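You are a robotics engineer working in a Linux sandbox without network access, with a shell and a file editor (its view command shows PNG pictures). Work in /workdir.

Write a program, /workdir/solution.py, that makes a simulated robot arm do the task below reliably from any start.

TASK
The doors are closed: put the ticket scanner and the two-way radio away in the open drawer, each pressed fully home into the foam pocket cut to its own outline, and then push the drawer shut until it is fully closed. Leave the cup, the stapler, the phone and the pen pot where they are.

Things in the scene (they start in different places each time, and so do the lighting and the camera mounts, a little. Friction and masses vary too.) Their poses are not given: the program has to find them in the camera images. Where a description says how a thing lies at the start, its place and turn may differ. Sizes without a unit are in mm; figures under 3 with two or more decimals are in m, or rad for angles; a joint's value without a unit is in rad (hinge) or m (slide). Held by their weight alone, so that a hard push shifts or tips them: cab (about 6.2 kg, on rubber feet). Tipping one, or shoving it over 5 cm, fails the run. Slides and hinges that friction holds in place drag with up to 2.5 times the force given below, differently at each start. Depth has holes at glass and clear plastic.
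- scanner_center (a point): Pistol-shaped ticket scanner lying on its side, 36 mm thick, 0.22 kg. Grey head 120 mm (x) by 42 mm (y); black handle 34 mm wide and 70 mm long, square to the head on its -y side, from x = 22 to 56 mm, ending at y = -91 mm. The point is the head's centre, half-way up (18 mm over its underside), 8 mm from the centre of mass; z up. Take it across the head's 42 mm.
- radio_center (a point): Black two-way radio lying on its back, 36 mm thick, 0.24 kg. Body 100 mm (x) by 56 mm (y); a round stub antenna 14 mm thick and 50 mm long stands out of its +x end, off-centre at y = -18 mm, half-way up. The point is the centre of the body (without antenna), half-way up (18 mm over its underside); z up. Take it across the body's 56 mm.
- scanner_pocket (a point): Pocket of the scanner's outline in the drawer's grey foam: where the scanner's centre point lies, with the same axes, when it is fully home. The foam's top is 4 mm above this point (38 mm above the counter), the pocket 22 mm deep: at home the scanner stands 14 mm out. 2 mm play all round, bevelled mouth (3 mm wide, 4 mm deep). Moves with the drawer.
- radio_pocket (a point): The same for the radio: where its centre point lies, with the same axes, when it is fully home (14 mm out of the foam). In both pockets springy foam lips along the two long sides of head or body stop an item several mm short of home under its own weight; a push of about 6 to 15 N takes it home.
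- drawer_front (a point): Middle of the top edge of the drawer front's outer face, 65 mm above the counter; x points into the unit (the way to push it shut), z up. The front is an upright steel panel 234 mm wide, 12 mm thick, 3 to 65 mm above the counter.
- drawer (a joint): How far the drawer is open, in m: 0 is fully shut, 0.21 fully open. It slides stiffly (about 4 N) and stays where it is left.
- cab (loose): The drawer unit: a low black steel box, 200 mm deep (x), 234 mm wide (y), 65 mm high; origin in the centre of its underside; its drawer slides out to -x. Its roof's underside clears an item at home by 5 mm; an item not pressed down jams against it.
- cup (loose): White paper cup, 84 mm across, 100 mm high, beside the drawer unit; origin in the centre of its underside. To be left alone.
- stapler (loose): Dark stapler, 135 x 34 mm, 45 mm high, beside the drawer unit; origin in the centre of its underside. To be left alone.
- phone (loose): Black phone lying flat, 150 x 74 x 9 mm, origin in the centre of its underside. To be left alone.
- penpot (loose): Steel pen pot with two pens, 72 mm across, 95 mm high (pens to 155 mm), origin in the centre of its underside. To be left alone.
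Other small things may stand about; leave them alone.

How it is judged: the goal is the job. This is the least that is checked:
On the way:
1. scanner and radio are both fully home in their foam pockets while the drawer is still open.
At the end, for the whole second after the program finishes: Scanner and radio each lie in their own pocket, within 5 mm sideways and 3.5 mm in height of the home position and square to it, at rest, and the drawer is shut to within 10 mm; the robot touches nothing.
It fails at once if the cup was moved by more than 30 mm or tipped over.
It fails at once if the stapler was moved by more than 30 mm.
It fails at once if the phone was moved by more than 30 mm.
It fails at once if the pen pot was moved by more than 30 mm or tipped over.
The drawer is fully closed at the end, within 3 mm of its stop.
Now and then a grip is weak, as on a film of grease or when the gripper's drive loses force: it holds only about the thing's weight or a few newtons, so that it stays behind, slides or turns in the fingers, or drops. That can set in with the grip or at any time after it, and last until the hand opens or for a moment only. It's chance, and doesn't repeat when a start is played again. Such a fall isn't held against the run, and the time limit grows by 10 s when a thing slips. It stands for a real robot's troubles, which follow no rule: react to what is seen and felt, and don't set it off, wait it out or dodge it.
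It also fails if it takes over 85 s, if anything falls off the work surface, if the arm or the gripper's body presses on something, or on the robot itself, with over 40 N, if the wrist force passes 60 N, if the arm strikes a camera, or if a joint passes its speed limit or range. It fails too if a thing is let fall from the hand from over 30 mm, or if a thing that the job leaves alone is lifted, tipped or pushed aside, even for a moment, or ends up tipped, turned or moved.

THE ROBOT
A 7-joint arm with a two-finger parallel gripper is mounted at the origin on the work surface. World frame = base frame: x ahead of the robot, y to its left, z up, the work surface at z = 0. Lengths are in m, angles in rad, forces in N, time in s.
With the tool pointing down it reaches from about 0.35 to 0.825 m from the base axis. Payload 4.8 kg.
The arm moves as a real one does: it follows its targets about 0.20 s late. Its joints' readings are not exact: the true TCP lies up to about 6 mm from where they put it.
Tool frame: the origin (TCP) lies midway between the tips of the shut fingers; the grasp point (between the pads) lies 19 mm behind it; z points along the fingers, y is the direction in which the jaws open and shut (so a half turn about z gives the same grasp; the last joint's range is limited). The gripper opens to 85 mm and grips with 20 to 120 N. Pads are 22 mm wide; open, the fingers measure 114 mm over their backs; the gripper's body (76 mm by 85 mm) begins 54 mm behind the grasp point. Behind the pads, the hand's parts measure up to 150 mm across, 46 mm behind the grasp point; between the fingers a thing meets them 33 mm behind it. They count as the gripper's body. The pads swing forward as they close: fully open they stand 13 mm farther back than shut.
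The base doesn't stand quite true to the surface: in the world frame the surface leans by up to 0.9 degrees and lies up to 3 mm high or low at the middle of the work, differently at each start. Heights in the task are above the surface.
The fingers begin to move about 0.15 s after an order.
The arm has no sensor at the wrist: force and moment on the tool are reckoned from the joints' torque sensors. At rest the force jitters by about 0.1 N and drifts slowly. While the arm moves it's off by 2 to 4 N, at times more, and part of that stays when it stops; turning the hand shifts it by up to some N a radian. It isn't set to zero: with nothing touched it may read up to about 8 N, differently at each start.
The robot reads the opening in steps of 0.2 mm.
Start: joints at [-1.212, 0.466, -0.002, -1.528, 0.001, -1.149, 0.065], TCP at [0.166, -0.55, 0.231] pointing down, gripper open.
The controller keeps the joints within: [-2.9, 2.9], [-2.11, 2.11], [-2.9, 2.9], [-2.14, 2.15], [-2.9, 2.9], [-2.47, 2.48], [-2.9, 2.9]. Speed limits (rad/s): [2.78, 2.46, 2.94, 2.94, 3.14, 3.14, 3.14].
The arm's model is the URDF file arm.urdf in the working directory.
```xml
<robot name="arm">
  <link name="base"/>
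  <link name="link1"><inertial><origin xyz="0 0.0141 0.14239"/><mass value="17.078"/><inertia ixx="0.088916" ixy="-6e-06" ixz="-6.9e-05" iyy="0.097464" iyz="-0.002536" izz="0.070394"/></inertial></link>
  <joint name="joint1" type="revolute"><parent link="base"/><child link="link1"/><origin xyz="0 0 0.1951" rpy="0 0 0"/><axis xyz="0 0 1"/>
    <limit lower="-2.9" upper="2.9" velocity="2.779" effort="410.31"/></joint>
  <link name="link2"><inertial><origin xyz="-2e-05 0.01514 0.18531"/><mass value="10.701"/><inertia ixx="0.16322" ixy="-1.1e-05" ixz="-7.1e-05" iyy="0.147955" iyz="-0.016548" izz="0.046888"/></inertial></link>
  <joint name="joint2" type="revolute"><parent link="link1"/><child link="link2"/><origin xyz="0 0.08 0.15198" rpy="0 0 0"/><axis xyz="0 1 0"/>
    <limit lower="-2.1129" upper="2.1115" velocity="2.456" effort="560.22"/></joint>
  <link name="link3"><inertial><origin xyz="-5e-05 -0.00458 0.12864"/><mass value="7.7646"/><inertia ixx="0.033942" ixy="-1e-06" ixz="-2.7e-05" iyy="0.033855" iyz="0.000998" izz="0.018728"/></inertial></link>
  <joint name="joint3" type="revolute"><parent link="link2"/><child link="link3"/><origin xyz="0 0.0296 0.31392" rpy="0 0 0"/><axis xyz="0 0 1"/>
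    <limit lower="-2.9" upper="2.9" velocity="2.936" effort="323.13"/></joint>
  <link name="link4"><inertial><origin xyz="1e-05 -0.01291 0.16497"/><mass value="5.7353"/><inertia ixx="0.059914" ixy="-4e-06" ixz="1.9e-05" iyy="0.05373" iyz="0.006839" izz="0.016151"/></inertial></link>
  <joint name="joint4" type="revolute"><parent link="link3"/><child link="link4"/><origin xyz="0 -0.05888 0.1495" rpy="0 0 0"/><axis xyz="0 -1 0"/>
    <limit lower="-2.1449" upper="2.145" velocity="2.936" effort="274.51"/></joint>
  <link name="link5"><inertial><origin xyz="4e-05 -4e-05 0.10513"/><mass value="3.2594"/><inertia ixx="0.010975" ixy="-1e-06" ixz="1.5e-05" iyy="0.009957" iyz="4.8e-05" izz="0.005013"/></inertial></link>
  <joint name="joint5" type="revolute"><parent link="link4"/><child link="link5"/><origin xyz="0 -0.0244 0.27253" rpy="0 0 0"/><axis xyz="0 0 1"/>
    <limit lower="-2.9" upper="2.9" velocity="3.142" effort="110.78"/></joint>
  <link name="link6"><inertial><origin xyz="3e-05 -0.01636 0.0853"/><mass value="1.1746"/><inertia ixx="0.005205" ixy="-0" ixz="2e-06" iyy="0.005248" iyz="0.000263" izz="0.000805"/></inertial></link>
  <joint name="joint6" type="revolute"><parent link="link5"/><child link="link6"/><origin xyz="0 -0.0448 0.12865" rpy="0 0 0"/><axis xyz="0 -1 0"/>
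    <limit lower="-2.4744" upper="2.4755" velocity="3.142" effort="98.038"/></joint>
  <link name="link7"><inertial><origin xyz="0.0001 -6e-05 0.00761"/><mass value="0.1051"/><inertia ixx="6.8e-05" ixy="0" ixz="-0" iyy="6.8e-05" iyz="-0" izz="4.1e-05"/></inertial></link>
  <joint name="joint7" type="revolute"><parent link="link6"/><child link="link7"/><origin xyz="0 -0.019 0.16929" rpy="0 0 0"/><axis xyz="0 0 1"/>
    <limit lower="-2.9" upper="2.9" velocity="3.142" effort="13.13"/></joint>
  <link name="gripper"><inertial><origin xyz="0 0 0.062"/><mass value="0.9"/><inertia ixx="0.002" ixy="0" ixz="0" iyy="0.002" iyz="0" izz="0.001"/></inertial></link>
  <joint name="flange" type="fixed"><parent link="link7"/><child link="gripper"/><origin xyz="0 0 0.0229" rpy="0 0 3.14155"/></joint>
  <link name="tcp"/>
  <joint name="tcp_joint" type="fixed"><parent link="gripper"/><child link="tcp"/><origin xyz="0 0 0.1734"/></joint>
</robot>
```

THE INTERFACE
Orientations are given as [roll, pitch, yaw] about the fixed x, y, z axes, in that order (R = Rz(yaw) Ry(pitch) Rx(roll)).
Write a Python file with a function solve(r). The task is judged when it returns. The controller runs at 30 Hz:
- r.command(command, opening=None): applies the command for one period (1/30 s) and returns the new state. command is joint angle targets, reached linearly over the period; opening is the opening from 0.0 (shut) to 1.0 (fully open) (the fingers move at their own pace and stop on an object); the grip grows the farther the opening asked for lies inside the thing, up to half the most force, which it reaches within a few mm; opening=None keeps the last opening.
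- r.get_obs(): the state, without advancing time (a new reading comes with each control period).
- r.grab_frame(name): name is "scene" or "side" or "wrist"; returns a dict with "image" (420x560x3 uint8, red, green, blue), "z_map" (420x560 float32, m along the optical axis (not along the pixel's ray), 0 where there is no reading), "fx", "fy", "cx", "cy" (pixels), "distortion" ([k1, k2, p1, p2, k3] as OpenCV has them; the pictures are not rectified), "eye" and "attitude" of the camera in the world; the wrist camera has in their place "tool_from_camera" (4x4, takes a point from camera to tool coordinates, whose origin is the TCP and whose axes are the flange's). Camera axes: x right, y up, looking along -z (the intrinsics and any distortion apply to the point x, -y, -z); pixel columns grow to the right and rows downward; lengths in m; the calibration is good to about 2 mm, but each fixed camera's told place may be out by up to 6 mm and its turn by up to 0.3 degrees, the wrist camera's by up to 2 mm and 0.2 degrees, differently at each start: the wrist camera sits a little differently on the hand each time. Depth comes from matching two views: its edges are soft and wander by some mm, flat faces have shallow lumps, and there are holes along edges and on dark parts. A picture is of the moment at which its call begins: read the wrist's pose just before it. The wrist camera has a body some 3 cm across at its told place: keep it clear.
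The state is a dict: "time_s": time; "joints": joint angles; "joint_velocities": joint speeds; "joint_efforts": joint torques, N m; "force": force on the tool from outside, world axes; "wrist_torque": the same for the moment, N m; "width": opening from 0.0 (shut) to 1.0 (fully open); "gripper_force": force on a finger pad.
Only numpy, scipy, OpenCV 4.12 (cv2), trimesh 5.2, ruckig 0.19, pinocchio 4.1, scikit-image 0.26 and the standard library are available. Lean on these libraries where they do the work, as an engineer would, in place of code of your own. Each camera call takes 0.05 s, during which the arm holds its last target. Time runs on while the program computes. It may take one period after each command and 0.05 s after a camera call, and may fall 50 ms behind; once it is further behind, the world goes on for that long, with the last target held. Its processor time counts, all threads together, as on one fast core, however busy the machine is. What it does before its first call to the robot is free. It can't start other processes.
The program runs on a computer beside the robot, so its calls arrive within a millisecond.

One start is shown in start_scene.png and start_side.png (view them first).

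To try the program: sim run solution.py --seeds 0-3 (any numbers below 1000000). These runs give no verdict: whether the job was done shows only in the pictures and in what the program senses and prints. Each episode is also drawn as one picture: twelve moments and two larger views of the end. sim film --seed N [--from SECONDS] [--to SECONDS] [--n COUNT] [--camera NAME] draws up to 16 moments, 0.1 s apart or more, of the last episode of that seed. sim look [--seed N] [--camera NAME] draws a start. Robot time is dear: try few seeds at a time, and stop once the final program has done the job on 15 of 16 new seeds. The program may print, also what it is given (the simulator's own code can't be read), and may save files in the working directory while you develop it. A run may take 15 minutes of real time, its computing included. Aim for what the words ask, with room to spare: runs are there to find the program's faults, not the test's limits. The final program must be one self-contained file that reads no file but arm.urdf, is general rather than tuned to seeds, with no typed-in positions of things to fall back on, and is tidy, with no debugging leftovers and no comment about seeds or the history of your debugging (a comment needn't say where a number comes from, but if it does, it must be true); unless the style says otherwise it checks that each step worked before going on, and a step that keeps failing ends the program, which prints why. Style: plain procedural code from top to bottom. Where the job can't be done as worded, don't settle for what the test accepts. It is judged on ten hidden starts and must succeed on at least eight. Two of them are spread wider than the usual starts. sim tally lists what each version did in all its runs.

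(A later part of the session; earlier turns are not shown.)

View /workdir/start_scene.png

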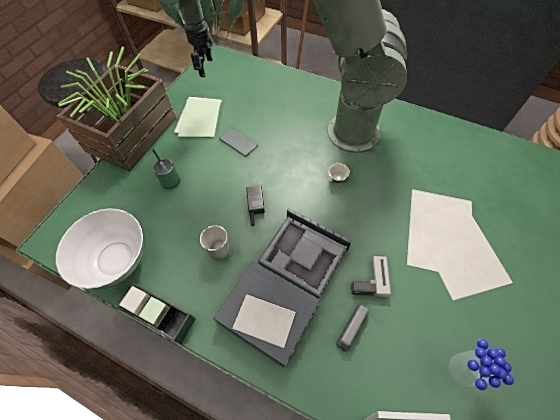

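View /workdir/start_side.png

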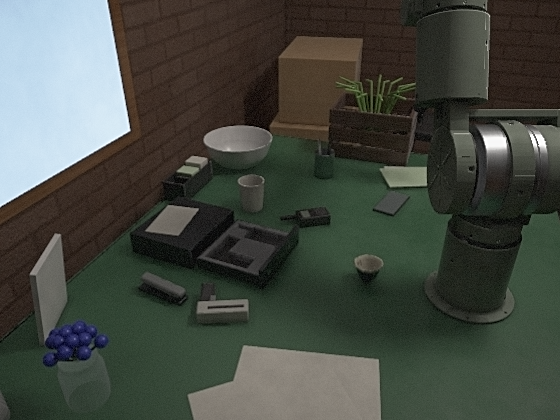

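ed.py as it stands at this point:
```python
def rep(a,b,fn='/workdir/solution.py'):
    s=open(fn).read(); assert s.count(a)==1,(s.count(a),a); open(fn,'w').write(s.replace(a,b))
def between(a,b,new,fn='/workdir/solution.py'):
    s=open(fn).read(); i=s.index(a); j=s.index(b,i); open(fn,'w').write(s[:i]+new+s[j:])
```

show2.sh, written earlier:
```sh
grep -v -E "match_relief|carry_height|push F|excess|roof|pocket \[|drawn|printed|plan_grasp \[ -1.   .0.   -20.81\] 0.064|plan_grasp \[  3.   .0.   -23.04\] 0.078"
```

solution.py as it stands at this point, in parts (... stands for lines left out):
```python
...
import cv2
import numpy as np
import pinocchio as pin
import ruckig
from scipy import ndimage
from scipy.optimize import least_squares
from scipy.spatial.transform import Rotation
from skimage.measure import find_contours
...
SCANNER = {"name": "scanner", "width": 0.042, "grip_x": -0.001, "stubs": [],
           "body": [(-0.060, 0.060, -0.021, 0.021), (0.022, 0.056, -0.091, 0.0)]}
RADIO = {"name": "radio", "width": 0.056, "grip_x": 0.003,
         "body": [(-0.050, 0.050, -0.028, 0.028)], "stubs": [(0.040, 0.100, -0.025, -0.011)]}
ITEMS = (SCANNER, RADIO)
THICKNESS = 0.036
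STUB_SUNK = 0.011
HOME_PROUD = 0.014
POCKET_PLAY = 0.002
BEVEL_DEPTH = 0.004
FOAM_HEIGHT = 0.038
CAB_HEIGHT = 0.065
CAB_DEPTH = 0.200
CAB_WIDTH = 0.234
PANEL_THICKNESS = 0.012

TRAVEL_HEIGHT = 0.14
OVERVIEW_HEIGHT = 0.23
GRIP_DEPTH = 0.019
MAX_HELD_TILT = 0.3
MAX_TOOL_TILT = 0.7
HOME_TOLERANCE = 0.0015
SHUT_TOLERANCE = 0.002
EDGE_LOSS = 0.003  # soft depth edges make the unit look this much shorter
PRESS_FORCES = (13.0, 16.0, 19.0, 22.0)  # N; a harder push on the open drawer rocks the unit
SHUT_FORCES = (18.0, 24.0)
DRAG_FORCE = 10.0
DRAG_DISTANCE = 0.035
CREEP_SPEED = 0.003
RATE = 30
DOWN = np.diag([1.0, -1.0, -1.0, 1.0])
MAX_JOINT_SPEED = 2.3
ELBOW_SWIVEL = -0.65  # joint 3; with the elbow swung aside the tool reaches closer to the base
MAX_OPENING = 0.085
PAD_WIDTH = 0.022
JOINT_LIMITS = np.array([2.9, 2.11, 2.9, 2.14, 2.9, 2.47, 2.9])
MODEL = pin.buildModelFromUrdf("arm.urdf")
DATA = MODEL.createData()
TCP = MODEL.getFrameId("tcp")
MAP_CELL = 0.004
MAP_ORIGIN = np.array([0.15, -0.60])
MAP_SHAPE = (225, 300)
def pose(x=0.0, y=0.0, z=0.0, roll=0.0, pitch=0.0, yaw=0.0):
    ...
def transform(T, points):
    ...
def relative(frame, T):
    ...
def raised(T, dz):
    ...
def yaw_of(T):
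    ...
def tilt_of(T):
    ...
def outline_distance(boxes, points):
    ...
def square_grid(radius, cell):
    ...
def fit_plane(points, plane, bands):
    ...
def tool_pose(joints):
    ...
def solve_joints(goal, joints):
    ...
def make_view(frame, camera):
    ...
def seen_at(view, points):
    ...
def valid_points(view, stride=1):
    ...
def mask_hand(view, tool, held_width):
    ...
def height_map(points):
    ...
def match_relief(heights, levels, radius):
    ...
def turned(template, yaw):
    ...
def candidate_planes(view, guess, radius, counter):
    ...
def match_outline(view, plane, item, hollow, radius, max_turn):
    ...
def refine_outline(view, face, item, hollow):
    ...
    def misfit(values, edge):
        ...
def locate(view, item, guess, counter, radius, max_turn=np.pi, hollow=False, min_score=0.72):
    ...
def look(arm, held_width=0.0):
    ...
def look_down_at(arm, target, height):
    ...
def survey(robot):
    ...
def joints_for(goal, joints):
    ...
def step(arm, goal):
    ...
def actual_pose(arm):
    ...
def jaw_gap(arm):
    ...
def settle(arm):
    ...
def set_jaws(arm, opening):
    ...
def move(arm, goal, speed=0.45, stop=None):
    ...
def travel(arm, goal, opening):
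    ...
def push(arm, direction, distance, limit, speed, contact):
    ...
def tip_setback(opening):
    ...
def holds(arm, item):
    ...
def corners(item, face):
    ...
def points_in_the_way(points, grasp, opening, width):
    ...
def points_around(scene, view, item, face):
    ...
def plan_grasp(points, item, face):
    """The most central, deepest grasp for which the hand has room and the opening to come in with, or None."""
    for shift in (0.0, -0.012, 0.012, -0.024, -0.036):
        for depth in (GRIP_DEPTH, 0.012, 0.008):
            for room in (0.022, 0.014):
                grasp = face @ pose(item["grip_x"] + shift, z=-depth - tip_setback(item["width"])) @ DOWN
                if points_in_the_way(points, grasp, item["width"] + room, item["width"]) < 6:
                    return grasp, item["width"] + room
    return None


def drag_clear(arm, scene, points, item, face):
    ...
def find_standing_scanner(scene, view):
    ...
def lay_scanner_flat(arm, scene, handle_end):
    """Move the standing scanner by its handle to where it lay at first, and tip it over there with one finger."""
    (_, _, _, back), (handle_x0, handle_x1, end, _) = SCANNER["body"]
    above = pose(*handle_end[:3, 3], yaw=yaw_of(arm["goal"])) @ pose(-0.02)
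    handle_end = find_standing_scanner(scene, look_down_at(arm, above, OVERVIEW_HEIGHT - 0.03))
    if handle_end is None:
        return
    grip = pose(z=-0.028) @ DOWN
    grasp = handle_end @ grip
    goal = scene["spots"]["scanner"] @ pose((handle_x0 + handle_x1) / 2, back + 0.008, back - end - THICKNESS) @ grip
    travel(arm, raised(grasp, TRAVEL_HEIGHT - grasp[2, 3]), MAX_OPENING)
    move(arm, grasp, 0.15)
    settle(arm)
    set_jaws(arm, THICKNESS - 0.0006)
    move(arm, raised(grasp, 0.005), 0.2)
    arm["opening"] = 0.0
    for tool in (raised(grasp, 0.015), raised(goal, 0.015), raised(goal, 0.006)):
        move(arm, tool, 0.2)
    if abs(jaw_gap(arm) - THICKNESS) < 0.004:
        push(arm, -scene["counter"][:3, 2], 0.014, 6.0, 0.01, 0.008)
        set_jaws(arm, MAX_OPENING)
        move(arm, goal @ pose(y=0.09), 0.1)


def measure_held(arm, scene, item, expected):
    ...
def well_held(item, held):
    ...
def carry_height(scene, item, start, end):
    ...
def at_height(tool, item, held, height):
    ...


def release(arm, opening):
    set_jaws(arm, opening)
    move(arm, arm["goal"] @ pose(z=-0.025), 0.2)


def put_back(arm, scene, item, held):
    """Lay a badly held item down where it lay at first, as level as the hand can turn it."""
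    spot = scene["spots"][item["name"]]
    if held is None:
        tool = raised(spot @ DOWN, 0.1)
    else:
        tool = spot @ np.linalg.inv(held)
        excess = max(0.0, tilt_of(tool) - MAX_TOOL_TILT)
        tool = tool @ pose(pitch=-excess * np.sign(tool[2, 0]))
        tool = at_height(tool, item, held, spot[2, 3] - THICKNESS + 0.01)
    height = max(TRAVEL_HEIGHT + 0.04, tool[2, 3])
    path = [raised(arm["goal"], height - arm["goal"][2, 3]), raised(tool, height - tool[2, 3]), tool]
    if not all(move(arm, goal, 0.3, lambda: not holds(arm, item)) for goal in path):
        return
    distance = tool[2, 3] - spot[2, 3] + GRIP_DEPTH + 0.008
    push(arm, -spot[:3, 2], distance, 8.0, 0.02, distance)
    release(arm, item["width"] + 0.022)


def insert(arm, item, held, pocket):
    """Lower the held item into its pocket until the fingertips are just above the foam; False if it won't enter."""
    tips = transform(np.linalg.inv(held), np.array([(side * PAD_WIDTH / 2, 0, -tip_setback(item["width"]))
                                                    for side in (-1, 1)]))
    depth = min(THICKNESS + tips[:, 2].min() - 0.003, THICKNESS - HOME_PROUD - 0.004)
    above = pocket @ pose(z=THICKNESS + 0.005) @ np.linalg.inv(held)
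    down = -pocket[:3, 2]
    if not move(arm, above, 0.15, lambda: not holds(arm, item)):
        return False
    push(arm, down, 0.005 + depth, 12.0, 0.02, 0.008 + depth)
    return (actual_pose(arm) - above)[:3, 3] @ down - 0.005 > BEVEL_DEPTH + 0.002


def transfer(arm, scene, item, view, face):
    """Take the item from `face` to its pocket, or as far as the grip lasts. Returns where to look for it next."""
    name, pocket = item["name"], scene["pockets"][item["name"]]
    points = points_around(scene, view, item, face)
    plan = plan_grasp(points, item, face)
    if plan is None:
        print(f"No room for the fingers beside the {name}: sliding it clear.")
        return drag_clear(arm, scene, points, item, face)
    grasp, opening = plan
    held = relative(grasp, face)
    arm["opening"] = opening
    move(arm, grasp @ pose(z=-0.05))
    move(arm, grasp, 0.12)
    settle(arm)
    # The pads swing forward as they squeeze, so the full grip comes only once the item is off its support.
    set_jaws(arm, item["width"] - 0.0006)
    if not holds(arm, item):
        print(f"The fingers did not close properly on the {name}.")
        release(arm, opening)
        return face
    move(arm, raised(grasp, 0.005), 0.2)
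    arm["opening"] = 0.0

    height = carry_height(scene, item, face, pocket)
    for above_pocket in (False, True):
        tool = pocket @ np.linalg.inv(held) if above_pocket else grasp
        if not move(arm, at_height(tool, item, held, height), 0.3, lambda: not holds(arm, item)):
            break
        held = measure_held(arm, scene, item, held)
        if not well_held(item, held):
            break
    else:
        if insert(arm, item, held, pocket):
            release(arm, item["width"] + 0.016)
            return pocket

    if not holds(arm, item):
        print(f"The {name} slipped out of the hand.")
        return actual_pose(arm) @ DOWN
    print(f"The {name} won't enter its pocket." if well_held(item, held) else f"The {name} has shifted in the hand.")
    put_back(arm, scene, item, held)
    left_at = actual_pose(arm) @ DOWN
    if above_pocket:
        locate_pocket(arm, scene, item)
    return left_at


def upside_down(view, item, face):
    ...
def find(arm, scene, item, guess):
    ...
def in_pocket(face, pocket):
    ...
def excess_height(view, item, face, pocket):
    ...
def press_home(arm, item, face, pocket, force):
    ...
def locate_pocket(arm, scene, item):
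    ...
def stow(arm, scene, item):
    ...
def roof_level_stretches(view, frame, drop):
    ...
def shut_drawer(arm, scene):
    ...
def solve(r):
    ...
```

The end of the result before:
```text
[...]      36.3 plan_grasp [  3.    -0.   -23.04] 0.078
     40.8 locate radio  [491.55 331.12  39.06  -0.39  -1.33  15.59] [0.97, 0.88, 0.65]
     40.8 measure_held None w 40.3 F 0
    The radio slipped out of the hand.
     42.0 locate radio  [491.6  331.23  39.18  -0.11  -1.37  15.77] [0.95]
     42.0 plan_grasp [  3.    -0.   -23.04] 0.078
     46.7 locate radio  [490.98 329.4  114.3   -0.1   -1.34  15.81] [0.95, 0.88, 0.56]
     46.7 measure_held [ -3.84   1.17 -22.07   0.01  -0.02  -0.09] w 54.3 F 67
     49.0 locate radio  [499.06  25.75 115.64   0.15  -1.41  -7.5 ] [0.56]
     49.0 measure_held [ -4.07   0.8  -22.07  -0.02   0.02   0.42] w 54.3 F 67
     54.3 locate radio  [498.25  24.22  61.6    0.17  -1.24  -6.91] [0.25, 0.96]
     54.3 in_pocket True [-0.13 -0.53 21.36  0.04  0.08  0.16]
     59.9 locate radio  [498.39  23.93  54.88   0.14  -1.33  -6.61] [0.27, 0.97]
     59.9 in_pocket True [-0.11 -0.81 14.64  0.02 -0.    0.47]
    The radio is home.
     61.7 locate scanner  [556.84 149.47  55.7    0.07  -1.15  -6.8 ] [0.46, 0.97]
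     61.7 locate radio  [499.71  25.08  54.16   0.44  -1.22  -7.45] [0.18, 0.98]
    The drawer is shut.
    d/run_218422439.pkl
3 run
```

```bash
cd /workdir; python - <<'E'
from ed import *
between('    distance = tool[2, 3] - spot[2, 3] + GRIP','    release(arm, item["width"] + 0.022)','''    # A light grip lets the item turn flat, and yield, as it meets the counter.
    set_jaws(arm, item["width"] - LIGHT_SQUEEZE)
    distance = tool[2, 3] - spot[2, 3] + GRIP_DEPTH
    contact = distance if held is None else (tool @ held)[2, 3] - spot[2, 3] - 0.002
    push(arm, -spot[:3, 2], distance + 0.006, 8.0, 0.02, contact)
''')
rep('item["width"] - 0.0006','item["width"] - LIGHT_SQUEEZE')
rep('THICKNESS - 0.0006','THICKNESS - LIGHT_SQUEEZE')
rep("MAX_HELD_TILT = 0.3\n","LIGHT_SQUEEZE = 0.0008\nMAX_HELD_TILT = 0.3\n")
rep("0.014, 6.0, 0.01, 0.008)","0.014, 6.0, 0.01, 0.004)")
rep("12.0, 0.02, 0.008 + depth","12.0, 0.015, 0.009 + depth")
E
cat > inj2.py <<'E'
exec(open('dbg.py').read())
import random,json
CFG=json.load(open('inj.json'));S={'cur':None,'done':set()}
_tr=transfer
def transfer(arm,scene,item,view,face):
    n=item['name'];g=item['grip_x']
    if n not in S['done'] and n in CFG:
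        S['done'].add(n);mode=random.choice(CFG[n]);print('INJECT',n,mode)
        if mode=='block': scene['pockets'][n]=scene['pockets'][n]@pose(0,.009)
        else:
            item['grip_x']=mode;S['cur']=dict(arm=arm,item=item,z=face[2,3],k=0)
    try: return _tr(arm,scene,item,view,face)
    finally: S['cur']=None;item['grip_x']=g
def INJECT(op):
    c=S['cur']
    if not c or op>0: return op
    c['k']+=1
    return (c['item']['width']-.00045)/.085 if c['k']<CFG['n'] else op
E
echo '{"scanner":[-0.02,-0.012],"radio":["block",0.025],"n":30}' > inj.json
sim run inj2.py --seeds 19-21 | sh show2.sh
```

```text
seed 19: ran (59.98 s, 4.33 s of it while the program computed)
  peaks (forces smoothed over 0.04 s; joint_speed as a share of its limit): {'wrist_N': 21.6, 'joint_speed': 0.5}
      6.7 locate scanner  [ 465.84 -152.98   33.73    0.34   -0.89  -26.77] [0.97]
    INJECT scanner -0.012
      6.7 plan_grasp [-12.    -0.   -20.81] 0.064
     11.0 locate scanner  [ 465.55 -152.08  111.87    0.23   -0.81  -27.43] [0.99, 0.89, 0.66]
     11.0 measure_held [ 10.87  -0.36 -20.25  -0.23  -0.2    0.63] w 40.5 F 63
     13.2 locate scanner  [595.32 145.04 111.95   0.47  -1.11  -7.18] [0.67]
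     13.2 measure_held [ 10.88  -0.37 -20.21  -0.22  -0.2    0.65] w 40.5 F 64
     19.0 locate scanner  [599.39 146.13  58.69   0.67   4.87  -7.11] [0.45, 0.98]
     19.0 in_pocket True [ 4.06  0.92 19.78  0.19  6.01 -0.03]
     23.6 locate scanner  [597.66 146.74  52.63   0.25  -1.01  -7.16] [0.45, 0.99]
     23.6 in_pocket True [ 2.16  1.25 13.74 -0.23  0.13 -0.03]
    The scanner is home.
     27.3 locate radio  [519.62 350.71  37.35   0.88  -1.07 -16.44] [0.95]
    INJECT radio 0.025
     27.3 plan_grasp [ 25.     0.   -23.04] 0.078
     32.2 locate radio  [519.46 349.63 111.34   0.97  -1.12 -16.21] [0.95, 0.88, 0.38, 0.04]
     32.2 measure_held [-25.07   0.39 -22.17   0.08   0.07  -0.32] w 54.5 F 67
     34.5 locate radio  [538.95  22.27 112.21   0.44  -1.14  -7.7 ] [0.38, 0.03]
     34.5 measure_held [-25.43   0.18 -22.22   0.05   0.01  -0.14] w 54.5 F 67
     40.8 locate radio  [539.26  20.76  58.27   0.09  -1.37  -7.26] [0.24, 0.97]
     40.8 in_pocket True [ 0.5  -0.27 21.37 -0.37 -0.17  0.36]
     46.0 locate radio  [539.12  20.66  51.41   0.33  -1.26  -7.26] [0.26, 0.97]
     46.0 in_pocket True [ 0.23 -0.45 14.52 -0.13 -0.07  0.37]
    The radio is home.
     47.7 locate scanner  [599.04 146.07  52.53   0.47  -1.17  -7.49] [0.41, 0.97]
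     47.7 locate radio  [540.08  21.56  50.58   0.85  -1.3   -7.9 ] [0.19, 0.98]
    The drawer is shut.
    d/run_218532570.pkl
seed 20: ran (60.18 s, 4.1 s of it while the program computed)
  peaks (forces smoothed over 0.04 s; joint_speed as a share of its limit): {'wrist_N': 19.14, 'joint_speed': 0.51}
      6.8 locate scanner  [ 447.34 -159.05   36.73   -1.3    -0.39   20.96] [0.97]
    INJECT scanner -0.02
      6.8 plan_grasp [-20.     0.   -20.81] 0.064
     12.0 locate scanner  [ 446.35 -160.29  115.25   -1.4    -0.27   21.25] [0.98, 0.88, 0.7]
     12.0 measure_held [ 18.14   0.59 -20.21  -0.09  -0.28  -0.34] w 40.5 F 64
     14.2 locate scanner  [557.3  162.08 112.68  -0.61   3.09   0.71] [0.71]
     14.2 measure_held [ 17.72   0.59 -17.52  -0.03  -4.31  -0.08] w 40.5 F 61
     19.5 locate scanner  [562.28 163.92  56.81  -0.1    4.82   0.69] [0.45, 0.99]
     19.5 in_pocket True [ 4.49  0.76 20.27  0.51  5.82 -0.22]
     24.4 locate scanner  [560.69 164.16  50.55  -0.68  -0.92   0.9 ] [0.46, 0.99]
     24.4 in_pocket True [ 2.8   1.1  14.04 -0.08  0.07 -0.08]
    The scanner is home.
     28.1 locate radio  [421.81 338.03  31.81   0.13  -1.01 -19.39] [0.97]
    INJECT radio 0.025
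     28.1 plan_grasp [ 25.     0.   -23.04] 0.078
     32.5 locate radio  [422.27 336.9  114.93   0.24  -1.2  -18.21] [0.97, 0.89, 0.39, 0.04]
     32.5 measure_held [-23.99   1.21 -21.77  -0.03   0.2   -1.21] w 54.3 F 68
     34.6 locate radio  [519.39  32.34 115.86  -0.93  -1.07   0.58] [0.39, 0.04]
     34.6 measure_held [-24.37   1.04 -21.78  -0.21   0.29  -0.8 ] w 54.3 F 68
     40.5 locate radio  [519.69  31.05  58.52  -0.66  -1.15   0.82] [0.96]
     40.5 in_pocket True [-0.29 -0.95 21.39 -0.08 -0.13  0.06]
     46.2 locate radio  [519.88  30.88  51.59  -0.51  -1.04   0.7 ] [0.27, 0.97]
     46.2 in_pocket True [-0.22 -1.04 14.46  0.07 -0.01 -0.06]
    The radio is home.
     47.9 locate scanner  [561.28 163.56  50.49  -0.83  -0.77   1.13] [0.42, 0.96]
     47.9 locate radio  [520.71  32.21  50.98  -0.71  -0.78   0.52] [0.16, 0.99]
    The drawer is shut.
    d/run_218532591.pkl
seed 21: ran (83.13 s, 4.84 s of it while the program computed)
  peaks (forces smoothed over 0.04 s; joint_speed as a share of its limit): {'wrist_N': 36.3, 'joint_speed': 0.52}
      6.9 locate scanner  [515.29 399.83  34.53  -0.25   0.4   40.94] [0.97]
    INJECT scanner -0.012
      6.9 plan_grasp [-12.    -0.   -20.81] 0.064
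     11.7 locate scanner  [515.25 397.84 112.44  -0.5    3.96  40.92] [0.98, 0.89, 0.67]
     11.7 measure_held [ 10.53   0.62 -17.31  -0.23  -3.57  -0.05] w 40.3 F 68
     13.6 locate scanner  [573.   207.34 115.46  -0.48   0.07  -6.57] [0.67]
     13.6 measure_held [ 10.66   0.63 -17.32  -0.2   -3.55  -0.01] w 40.3 F 68
     19.1 locate scanner  [577.16 207.26  56.48  -0.53   5.4   -6.8 ] [0.46, 0.99]
     19.1 in_pocket True [ 3.87  1.06 19.19  0.02  5.35 -0.14]
     24.4 locate scanner  [575.56 207.59  51.16  -0.76   0.22  -6.4 ] [0.47, 0.99]
     24.4 in_pocket True [ 2.24  1.26 13.87 -0.22  0.17  0.21]
    The scanner is home.
     28.3 locate radio  [ 438.2  -110.21   39.69   -0.3     0.7    44.02] [0.95]
    INJECT radio 0.025
     28.3 plan_grasp [ 25.     0.   -23.04] 0.078
     32.9 locate radio  [ 438.7  -110.9   114.77   -0.5     0.51   43.38] [0.94, 0.87, 0.38, 0.04]
     32.9 measure_held [-24.96   0.83 -21.13  -0.19   0.16   0.61] w 54.3 F 68
     35.1 locate radio  [513.27  87.47 115.35  -0.77   0.12  -6.83] [0.38, 0.04]
     35.1 measure_held [-30.66  -4.95 -21.06  -0.27   0.17   0.9 ] w 54.3 F 68
    The radio won't enter its pocket.
     51.1 locate radio  [ 446.82 -110.36   39.29   -0.32    0.69   44.32] [0.95]
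     51.1 plan_grasp [  3.     0.   -23.04] 0.078
     55.6 locate radio  [ 446.55 -111.52  115.92   -0.46    0.52   44.33] [0.96, 0.88, 0.52]
     55.6 measure_held [ -4.07   0.55 -21.83  -0.1    0.03  -0.06] w 54.3 F 65
     58.0 locate radio  [518.39  80.97 115.66  -0.77   0.04  -6.71] [0.53]
     58.0 measure_held [ -4.06   0.54 -21.81  -0.19   0.06   0.01] w 54.3 F 65
     63.0 locate radio  [518.95  81.08  60.28  -0.59   0.21  -6.22] [0.25, 0.96]
     63.0 in_pocket True [ 0.15 -0.9  21.66 -0.02  0.15  0.48]
     69.2 locate radio  [518.57  80.89  53.01  -0.72  -0.    -6.54] [0.27, 0.97]
     69.2 in_pocket True [-0.2  -1.06 14.39 -0.15 -0.06  0.16]
    The radio is home.
     71.1 locate scanner  [577.12 206.46  51.58  -0.56   0.1   -6.93] [0.44, 0.97]
     71.1 locate radio  [520.22  82.19  52.89  -0.33   0.01  -6.75] [0.19, 0.98]
    The drawer is shut.
    d/run_218554839.pkl
3 run
```

```bash
cd /workdir; python - <<'E'
from ed import *
rep("(0.0, -0.012, 0.012, -0.024, -0.036)","(0.0, -0.012, -0.024, -0.036)")
E
sed -i 's/-.00045)/-CFG["sq"])/' inj2.py
echo '{"scanner":[-0.025],"radio":[-0.022],"n":32,"sq":0.00022}' > inj.json
sim run inj2.py --seeds 22-24 | sh show2.sh
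```

```text
seed 22: ran (70.88 s, 4.73 s of it while the program computed)
  peaks (forces smoothed over 0.04 s; joint_speed as a share of its limit): {'wrist_N': 25.39, 'joint_speed': 0.47}
      6.3 locate scanner  [ 431.91 -377.36   33.9    -0.8    -0.45  -42.97] [0.96]
    INJECT scanner -0.025
      6.3 plan_grasp [-25.     0.   -20.81] 0.064
     10.7 locate scanner  [ 426.94 -374.27   68.24   -0.06   48.61  -42.88] [0.98, 0.87, 0.85]
     10.7 measure_held [ 18.94   0.87  21.37   1.03 -49.12  -0.94] w 40.6 F 28
    The scanner has shifted in the hand.
     12.2 locate scanner  [ 403.78 -355.56   33.74   -0.74   -0.42  -44.07] [0.99]
     12.2 plan_grasp [ -1.     0.   -20.81] 0.064
     16.6 locate scanner  [ 401.82 -355.59  109.59   -0.95   -0.37  -44.  ] [0.99, 0.89, 0.62]
     16.6 measure_held [  0.21   0.79 -20.89  -0.18  -0.01  -0.13] w 40.6 F 63
     19.0 locate scanner  [525.2  -53.05 109.66  -0.65  -0.15   2.76] [0.61]
     19.0 measure_held [  0.35   0.64 -20.92  -0.18  -0.04  -0.01] w 40.6 F 63
     24.1 locate scanner  [529.1  -51.24  54.12  -0.6    5.91   3.1 ] [0.47, 0.99]
     24.1 in_pocket True [ 4.    0.69 20.61  0.03  6.09  0.23]
     28.7 locate scanner  [528.08 -51.68  48.03  -0.68  -0.2    3.22] [0.47, 0.99]
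     28.7 in_pocket True [ 2.94  0.38 14.52 -0.06 -0.02  0.28]
    The scanner is home.
     32.5 locate radio  [434.05 138.89  32.01  -0.12  -0.28   1.05] [0.95]
    INJECT radio -0.022
     32.5 plan_grasp [-22.     0.   -23.04] 0.078
     37.6 locate radio  [434.1  135.58  32.13  -0.16  -0.32   1.29] [0.95, 0.88, 0.9]
     37.6 measure_held None w 45.1 F 0
    The radio slipped out of the hand.
     38.8 locate radio  [434.24 136.39  32.2   -0.23  -0.43   1.52] [0.94]
     38.8 plan_grasp [  3.     0.   -23.04] 0.078
     43.4 locate radio  [433.41 135.7  108.35  -0.38  -0.42   1.26] [0.94, 0.89, 0.53]
     43.4 measure_held [ -3.82   0.78 -22.03  -0.19  -0.02   0.25] w 54.5 F 66
     45.8 locate radio  [ 492.54 -184.66  109.78   -0.69   -0.24    3.01] [0.55]
     45.8 measure_held [ -3.79   0.71 -22.01  -0.27  -0.01   0.37] w 54.5 F 66
     51.4 locate radio  [ 492.12 -185.88   55.79   -0.15   -0.2     3.23] [0.25, 0.96]
     51.4 in_pocket True [-0.01 -0.53 21.03  0.47  0.    0.2 ]
     57.3 locate radio  [ 492.78 -186.17   48.69   -0.28   -0.2     3.19] [0.98]
     57.3 in_pocket True [ 0.61 -0.78 13.92  0.34 -0.    0.15]
    The radio is home.
     58.9 locate scanner  [528.74 -52.65  47.41  -0.65  -0.28   3.29] [0.43, 0.97]
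     58.9 locate radio  [ 494.67 -185.26   48.47   -0.77   -0.24    2.91] [0.18, 0.99]
    The drawer is shut.
    d/run_218641560.pkl
seed 23: ran (14.12 s, 2.19 s of it while the program computed)
  peaks (forces smoothed over 0.04 s; joint_speed as a share of its limit): {'wrist_N': 15.96, 'joint_speed': 0.5}
      6.9 locate scanner  [ 461.25 -125.03   39.64   -1.18   -0.31   16.26] [0.97]
    INJECT scanner -0.025
      6.9 plan_grasp [-25.     0.   -20.81] 0.064
     11.8 locate scanner  [ 443.05 -132.41   76.81   -2.52   74.81   12.4 ] [0.98, 0.88, -0.01, 0.01, 0.58]
     11.8 measure_held [  4.67   1.01  23.18   1.95 -75.32  -0.52] w 41.8 F 3
    The scanner has shifted in the hand.
    Stopped: the arm can't reach [ 0.44 -0.13  0.18] with the hand turned as needed.
    d/run_218582965.pkl
seed 24: ran (70.29 s, 4.78 s of it while the program computed)
  peaks (forces smoothed over 0.04 s; joint_speed as a share of its limit): {'wrist_N': 23.19, 'joint_speed': 0.51}
      6.9 locate scanner  [444.76 338.98  39.48   0.25  -1.37  25.56] [0.99]
    INJECT scanner -0.025
      6.9 plan_grasp [-25.     0.   -20.81] 0.064
     11.3 locate scanner  [432.29 336.73  39.47   0.32  -1.28  21.12] [0.99, 0.89, 0.86]
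     11.3 measure_held None w 26.1 F 0
    The scanner slipped out of the hand.
     12.6 locate scanner  [432.37 337.56  39.5    0.47  -1.38  20.68] [0.97]
     12.6 plan_grasp [ -1.     0.   -20.81] 0.064
     16.9 locate scanner  [431.05 337.36 108.68   0.21  -1.16  20.64] [0.99, 0.9, 0.61]
     16.9 measure_held [ -0.1   -0.6  -20.04  -0.26  -0.21   0.  ] w 40.6 F 63
     18.6 locate scanner  [549.94 143.21 109.42   0.56  -1.21   0.8 ] [0.61]
     18.6 measure_held [ -0.09  -0.55 -20.03  -0.21  -0.18   0.06] w 40.6 F 63
     23.8 locate scanner  [554.24 143.81  60.11   0.62   4.78   0.88] [0.47, 0.99]
     23.8 in_pocket True [ 3.97  0.99 20.01 -0.01  5.97  0.11]
     28.2 locate scanner  [553.   143.77  54.08   0.52  -1.13   0.7 ] [0.48, 1.0]
     28.2 in_pocket True [ 2.61  0.89 14.01 -0.11  0.06 -0.02]
    The scanner is home.
     32.1 locate radio  [ 460.79 -175.33   33.46   -0.32   -1.09   46.64] [0.94]
    INJECT radio -0.022
     32.1 plan_grasp [-22.     0.   -23.04] 0.078
     37.5 locate radio  [ 459.92 -177.2    33.37   -0.22   -0.91   46.81] [0.96, 0.88, 0.91]
     37.5 measure_held [18.03 -0.08 52.99  0.16 -0.28 -0.18] w 54.3 F 0
    The radio has shifted in the hand.
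     38.8 locate radio  [ 460.37 -177.34   33.34   -0.29   -1.03   46.76] [0.94]
     38.8 plan_grasp [  3.     0.   -23.04] 0.078
     43.3 locate radio  [ 459.18 -176.89  108.08   -0.26   -0.9    46.44] [0.95, 0.89, 0.52]
     43.3 measure_held [ -2.98  -0.88 -22.13   0.02  -0.14   0.25] w 54.5 F 66
     46.1 locate radio  [512.11  10.7  109.18   0.61  -1.17   0.87] [0.52]
     46.1 measure_held [ -2.97  -0.71 -22.14   0.08  -0.14  -0.11] w 54.5 F 66
     52.1 locate radio  [512.09  11.42  58.74   0.07  -1.17   1.12] [0.25, 0.96]
     52.1 in_pocket True [ 0.25 -0.04 21.06 -0.57  0.05  0.65]
     57.0 locate radio  [511.78  11.16  52.21   0.71  -1.27   1.19] [0.28, 0.98]
     57.0 in_pocket True [-0.2  -0.38 14.53  0.07 -0.05  0.72]
    The radio is home.
     58.7 locate scanner  [554.58 143.16  54.05   0.5   -1.02   0.74] [0.45, 0.97]
     58.7 locate radio  [513.49  12.44  51.5    0.56  -1.13   1.22] [0.16, 0.98]
    The drawer is shut.
    d/run_218637836.pkl
3 run
```

```bash
cd /workdir; python - <<'E'
from ed import *
between('def put_back','    if not all(move','''def put_back(arm, scene, item, held):
    """Lay a badly held item down where it lay at first."""
    spot, now = scene["spots"][item["name"]], arm["goal"]
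    tool, path = pose(*spot[:2, 3], now[2, 3], yaw=yaw_of(spot)) @ DOWN, []
    if np.linalg.norm((tool - now)[:3, 3]) > 0.04:
        height = TRAVEL_HEIGHT + 0.04
        if held is not None:
            clearance = carry_height(scene, item, now @ held, spot)
            height = max(at_height(T, item, held, clearance)[2, 3] for T in (now, tool))
        path = [raised(T, height - T[2, 3]) for T in (now, tool)]
    if held is not None:
        tool = at_height(tool, item, held, spot[2, 3] - THICKNESS + 0.008)
    path.append(tool)
''')
rep("MAX_TOOL_TILT = 0.7\n","")
rep("    contact = distance if held is None else (tool @ held)[2, 3] - spot[2, 3] - 0.002\n","    contact = distance if held is None else (tool @ held @ pose(-held[0, 3]))[2, 3] - spot[2, 3] - 0.002\n")
E
echo '{"scanner":[-0.02,-0.012],"radio":[-0.015],"n":28,"sq":0.00028}' > inj.json
sim run inj2.py --seeds 22-24 | sh show2.sh
```

```text
seed 22: ran (73.93 s, 4.91 s of it while the program computed)
  peaks (forces smoothed over 0.04 s; joint_speed as a share of its limit): {'wrist_N': 25.85, 'joint_speed': 0.47}
      6.3 locate scanner  [ 431.78 -377.33   33.88   -0.75   -0.48  -42.76] [0.96]
    INJECT scanner -0.02
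      6.3 plan_grasp [-20.    -0.   -20.81] 0.064
     10.6 locate scanner  [ 428.17 -374.54   89.57   -0.86   46.55  -43.22] [0.98, 0.87, 0.78]
     10.6 measure_held [ 15.18   0.61   0.2    0.07 -47.14  -0.25] w 40.5 F 65
    The scanner has shifted in the hand.
     14.8 locate scanner  [ 425.7  -375.58   33.65   -0.68   -0.55  -43.83] [0.98]
     14.8 plan_grasp [ -1.    -0.   -20.81] 0.064
     19.1 locate scanner  [ 424.57 -375.12  110.36   -0.78   -0.48  -43.73] [0.98, 0.89, 0.62]
     19.1 measure_held [ -0.12   0.85 -20.65  -0.2   -0.15  -0.12] w 40.6 F 63
     21.5 locate scanner  [524.67 -52.88 108.93  -0.67  -0.11   2.99] [0.61]
     21.5 measure_held [ -0.14   0.76 -20.67  -0.23  -0.16  -0.13] w 40.6 F 63
     27.0 locate scanner  [529.03 -51.29  54.17  -0.57   5.97   3.27] [0.47, 0.99]
     27.0 in_pocket True [ 4.09  0.65 20.64  0.05  6.16  0.34]
     31.6 locate scanner  [528.2  -51.6   48.04  -0.7   -0.16   2.95] [0.47, 0.98]
     31.6 in_pocket True [ 3.23  0.45 14.51 -0.09  0.03 -0.06]
    The scanner is home.
     35.4 locate radio  [433.77 138.83  32.06  -0.18  -0.41   1.08] [0.95]
    INJECT radio -0.015
     35.4 plan_grasp [-15.     0.   -23.04] 0.078
     40.6 locate radio  [434.45 135.85  32.1   -0.31  -0.29   1.29] [0.96, 0.89, 0.81]
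     40.6 measure_held None w 25.1 F 0
    The radio slipped out of the hand.
     41.8 locate radio  [434.72 136.72  32.15  -0.12  -0.38   0.95] [0.94]
     41.8 plan_grasp [  3.     0.   -23.04] 0.078
     46.3 locate radio  [434.08 136.29 108.88  -0.3   -0.49   0.92] [0.95, 0.88, 0.53]
     46.3 measure_held [ -4.05   0.82 -22.08  -0.31   0.02  -0.  ] w 54.5 F 66
     48.6 locate radio  [ 492.54 -184.91  109.74   -0.55   -0.3     3.29] [0.54]
     48.6 measure_held [ -4.05   0.93 -22.07  -0.25   0.06  -0.04] w 54.5 F 66
     54.2 locate radio  [ 492.54 -185.79   55.82   -0.28   -0.14    3.31] [0.24, 0.97]
     54.2 in_pocket True [ 0.37 -0.41 21.06  0.34  0.09  0.17]
     60.2 locate radio  [ 492.55 -185.99   48.72   -0.43   -0.19    2.97] [0.27, 0.98]
     60.2 in_pocket True [ 0.34 -0.53 13.95  0.2   0.03 -0.18]
    The radio is home.
     61.9 locate scanner  [528.84 -52.49  47.42  -0.61  -0.22   2.86] [0.43, 0.98]
     61.9 locate radio  [ 494.5  -185.37   48.46   -0.66   -0.38    3.05] [0.18, 0.98]
    The drawer is shut.
    d/run_218748664.pkl
seed 23: ran (78.64 s, 4.96 s of it while the program computed)
  peaks (forces smoothed over 0.04 s; joint_speed as a share of its limit): {'wrist_N': 18.79, 'joint_speed': 0.5}
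      6.9 locate scanner  [ 461.09 -125.07   39.59   -1.2    -0.33   16.29] [0.97]
    INJECT scanner -0.012
      6.9 plan_grasp [-12.     0.   -20.81] 0.064
     11.9 locate scanner  [ 459.96 -126.36  112.34   -1.23   26.75   15.93] [0.98, 0.88, 0.74]
     11.9 measure_held [ 10.03   0.67 -12.13   0.09 -27.26  -0.29] w 40.3 F 64
    The scanner has shifted in the hand.
     16.2 locate scanner  [ 460.88 -126.55   39.5    -1.27   -0.3    15.72] [0.98]
     16.2 plan_grasp [ -1.     0.   -20.81] 0.064
     21.4 locate scanner  [ 460.35 -128.07  120.66   -1.38   -0.3    15.79] [0.98, 0.89, 0.63]
     21.4 measure_held [ -0.07   0.9  -20.24  -0.1   -0.16  -0.15] w 40.5 F 62
     23.7 locate scanner  [604.32 186.5  120.45  -0.59  -0.82  -6.28] [0.62]
     23.7 measure_held [ -0.08   0.93 -20.21  -0.11  -0.15  -0.08] w 40.5 F 62
     29.7 locate scanner  [607.36 188.04  59.39  -0.29   5.03  -5.94] [0.47, 0.99]
     29.7 in_pocket True [ 2.96  0.81 19.89  0.2   5.86  0.33]
     35.0 locate scanner  [606.77 188.21  53.51  -0.59  -0.75  -5.99] [0.48, 0.98]
     35.0 in_pocket True [ 2.28  0.97 14.02 -0.1   0.09  0.23]
    The scanner is home.
     39.1 locate radio  [537.33 375.1   35.38   0.35  -0.67 -50.83] [0.95]
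    INJECT radio -0.015
     39.1 plan_grasp [-15.     0.   -23.04] 0.078
     44.1 locate radio  [535.24 374.29  35.41   0.25  -0.71 -50.68] [0.96, 0.88, 0.79]
     44.1 measure_held None w 0.8 F 0
    The radio slipped out of the hand.
     45.4 locate radio  [535.22 374.99  35.32   0.39  -0.78 -50.25] [0.95]
     45.4 plan_grasp [  3.    -0.   -23.04] 0.078
     50.2 locate radio  [535.56 373.03 120.47   0.48  -0.72 -50.74] [0.95, 0.89, 0.56]
     50.2 measure_held [ -2.05   1.03 -22.63   0.05  -0.08   0.43] w 54.3 F 65
     52.6 locate radio  [551.08  62.83 120.89  -0.52  -0.9   -6.4 ] [0.57]
     52.6 measure_held [ -1.97   0.8  -22.64   0.03  -0.04   0.52] w 54.3 F 66
     58.6 locate radio  [550.74  61.27  61.28  -0.66  -0.78  -5.77] [0.26, 0.96]
     58.6 in_pocket True [ 0.26 -0.6  21.36 -0.17  0.08  0.63]
     64.3 locate radio  [550.75  61.1   54.4   -0.49  -0.92  -6.12] [0.26, 0.97]
     64.3 in_pocket True [ 0.18 -0.71 14.47  0.   -0.05  0.27]
    The radio is home.
     66.3 locate scanner  [608.04 187.43  53.33  -0.75  -0.78  -6.63] [0.45, 0.97]
     66.3 locate radio  [552.04  62.35  53.84  -0.26  -0.77  -6.34] [0.19, 0.97]
    The drawer is shut.
    d/run_218751032.pkl
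seed 24: ran (63.48 s, 4.57 s of it while the program computed)
  peaks (forces smoothed over 0.04 s; joint_speed as a share of its limit): {'wrist_N': 22.87, 'joint_speed': 0.51}
      6.8 locate scanner  [444.94 339.13  39.49   0.32  -1.38  25.59] [0.98]
    INJECT scanner -0.02
      6.8 plan_grasp [-20.     0.   -20.81] 0.064
     11.2 locate scanner  [443.91 338.95 109.11   0.21  -1.25  25.25] [0.99, 0.89, 0.68]
     11.2 measure_held [ 19.32  -0.62 -20.63  -0.11  -0.11   0.31] w 40.5 F 65
     12.8 locate scanner  [549.75 143.15 109.31   0.53  -1.21   1.  ] [0.69]
     12.8 measure_held [ 19.32  -0.64 -20.63  -0.07  -0.08   0.28] w 40.5 F 65
     17.6 locate scanner  [554.4  143.68  60.09   0.57   4.69   0.77] [0.47, 0.99]
     17.6 in_pocket True [ 4.3   0.86 19.97 -0.07  5.89 -0.05]
     22.2 locate scanner  [553.08 143.86  54.11   0.54  -1.16   0.65] [0.48, 1.0]
     22.2 in_pocket True [ 2.85  0.98 14.02 -0.1   0.03 -0.1 ]
    The scanner is home.
     26.0 locate radio  [ 460.74 -175.26   33.41   -0.4    -1.03   46.5 ] [0.94]
    INJECT radio -0.015
     26.0 plan_grasp [-15.    -0.   -23.04] 0.078
     31.4 locate radio  [ 460.19 -177.47   33.4    -0.22   -0.82   46.98] [0.95, 0.89, 0.83]
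     31.4 measure_held None w 35.1 F 0
    The radio slipped out of the hand.
     32.6 locate radio  [ 460.22 -177.67   33.35   -0.16   -1.06   46.56] [0.96]
     32.6 plan_grasp [  3.     0.   -23.04] 0.078
     37.2 locate radio  [ 460.26 -176.51  109.21   -0.15   -1.1    46.54] [0.95, 0.89, 0.51]
     37.2 measure_held [ -2.57  -1.02 -22.6    0.11  -0.12  -0.02] w 55.0 F 41
     39.4 locate radio  [511.79  11.54 109.18   0.77  -1.18   0.65] [0.51]
     39.4 measure_held [ -2.67  -0.77 -22.61   0.22  -0.13  -0.23] w 55.0 F 41
     45.0 locate radio  [511.9   11.39  59.06   0.05  -1.1    0.72] [0.24, 0.97]
     45.0 in_pocket True [ 0.33 -0.33 21.37 -0.6   0.1   0.35]
     50.0 locate radio  [511.66  10.96  52.18   0.64  -1.22   0.7 ] [0.28, 0.98]
     50.0 in_pocket True [-0.05 -0.83 14.5  -0.01 -0.02  0.33]
    The radio is home.
     51.7 locate scanner  [554.62 143.15  54.01   0.36  -1.04   0.3 ] [0.45, 0.97]
     51.7 locate radio  [513.48  12.58  51.45   0.64  -1.21   0.82] [0.17, 0.98]
    The drawer is shut.
    d/run_218740854.pkl
3 run
```

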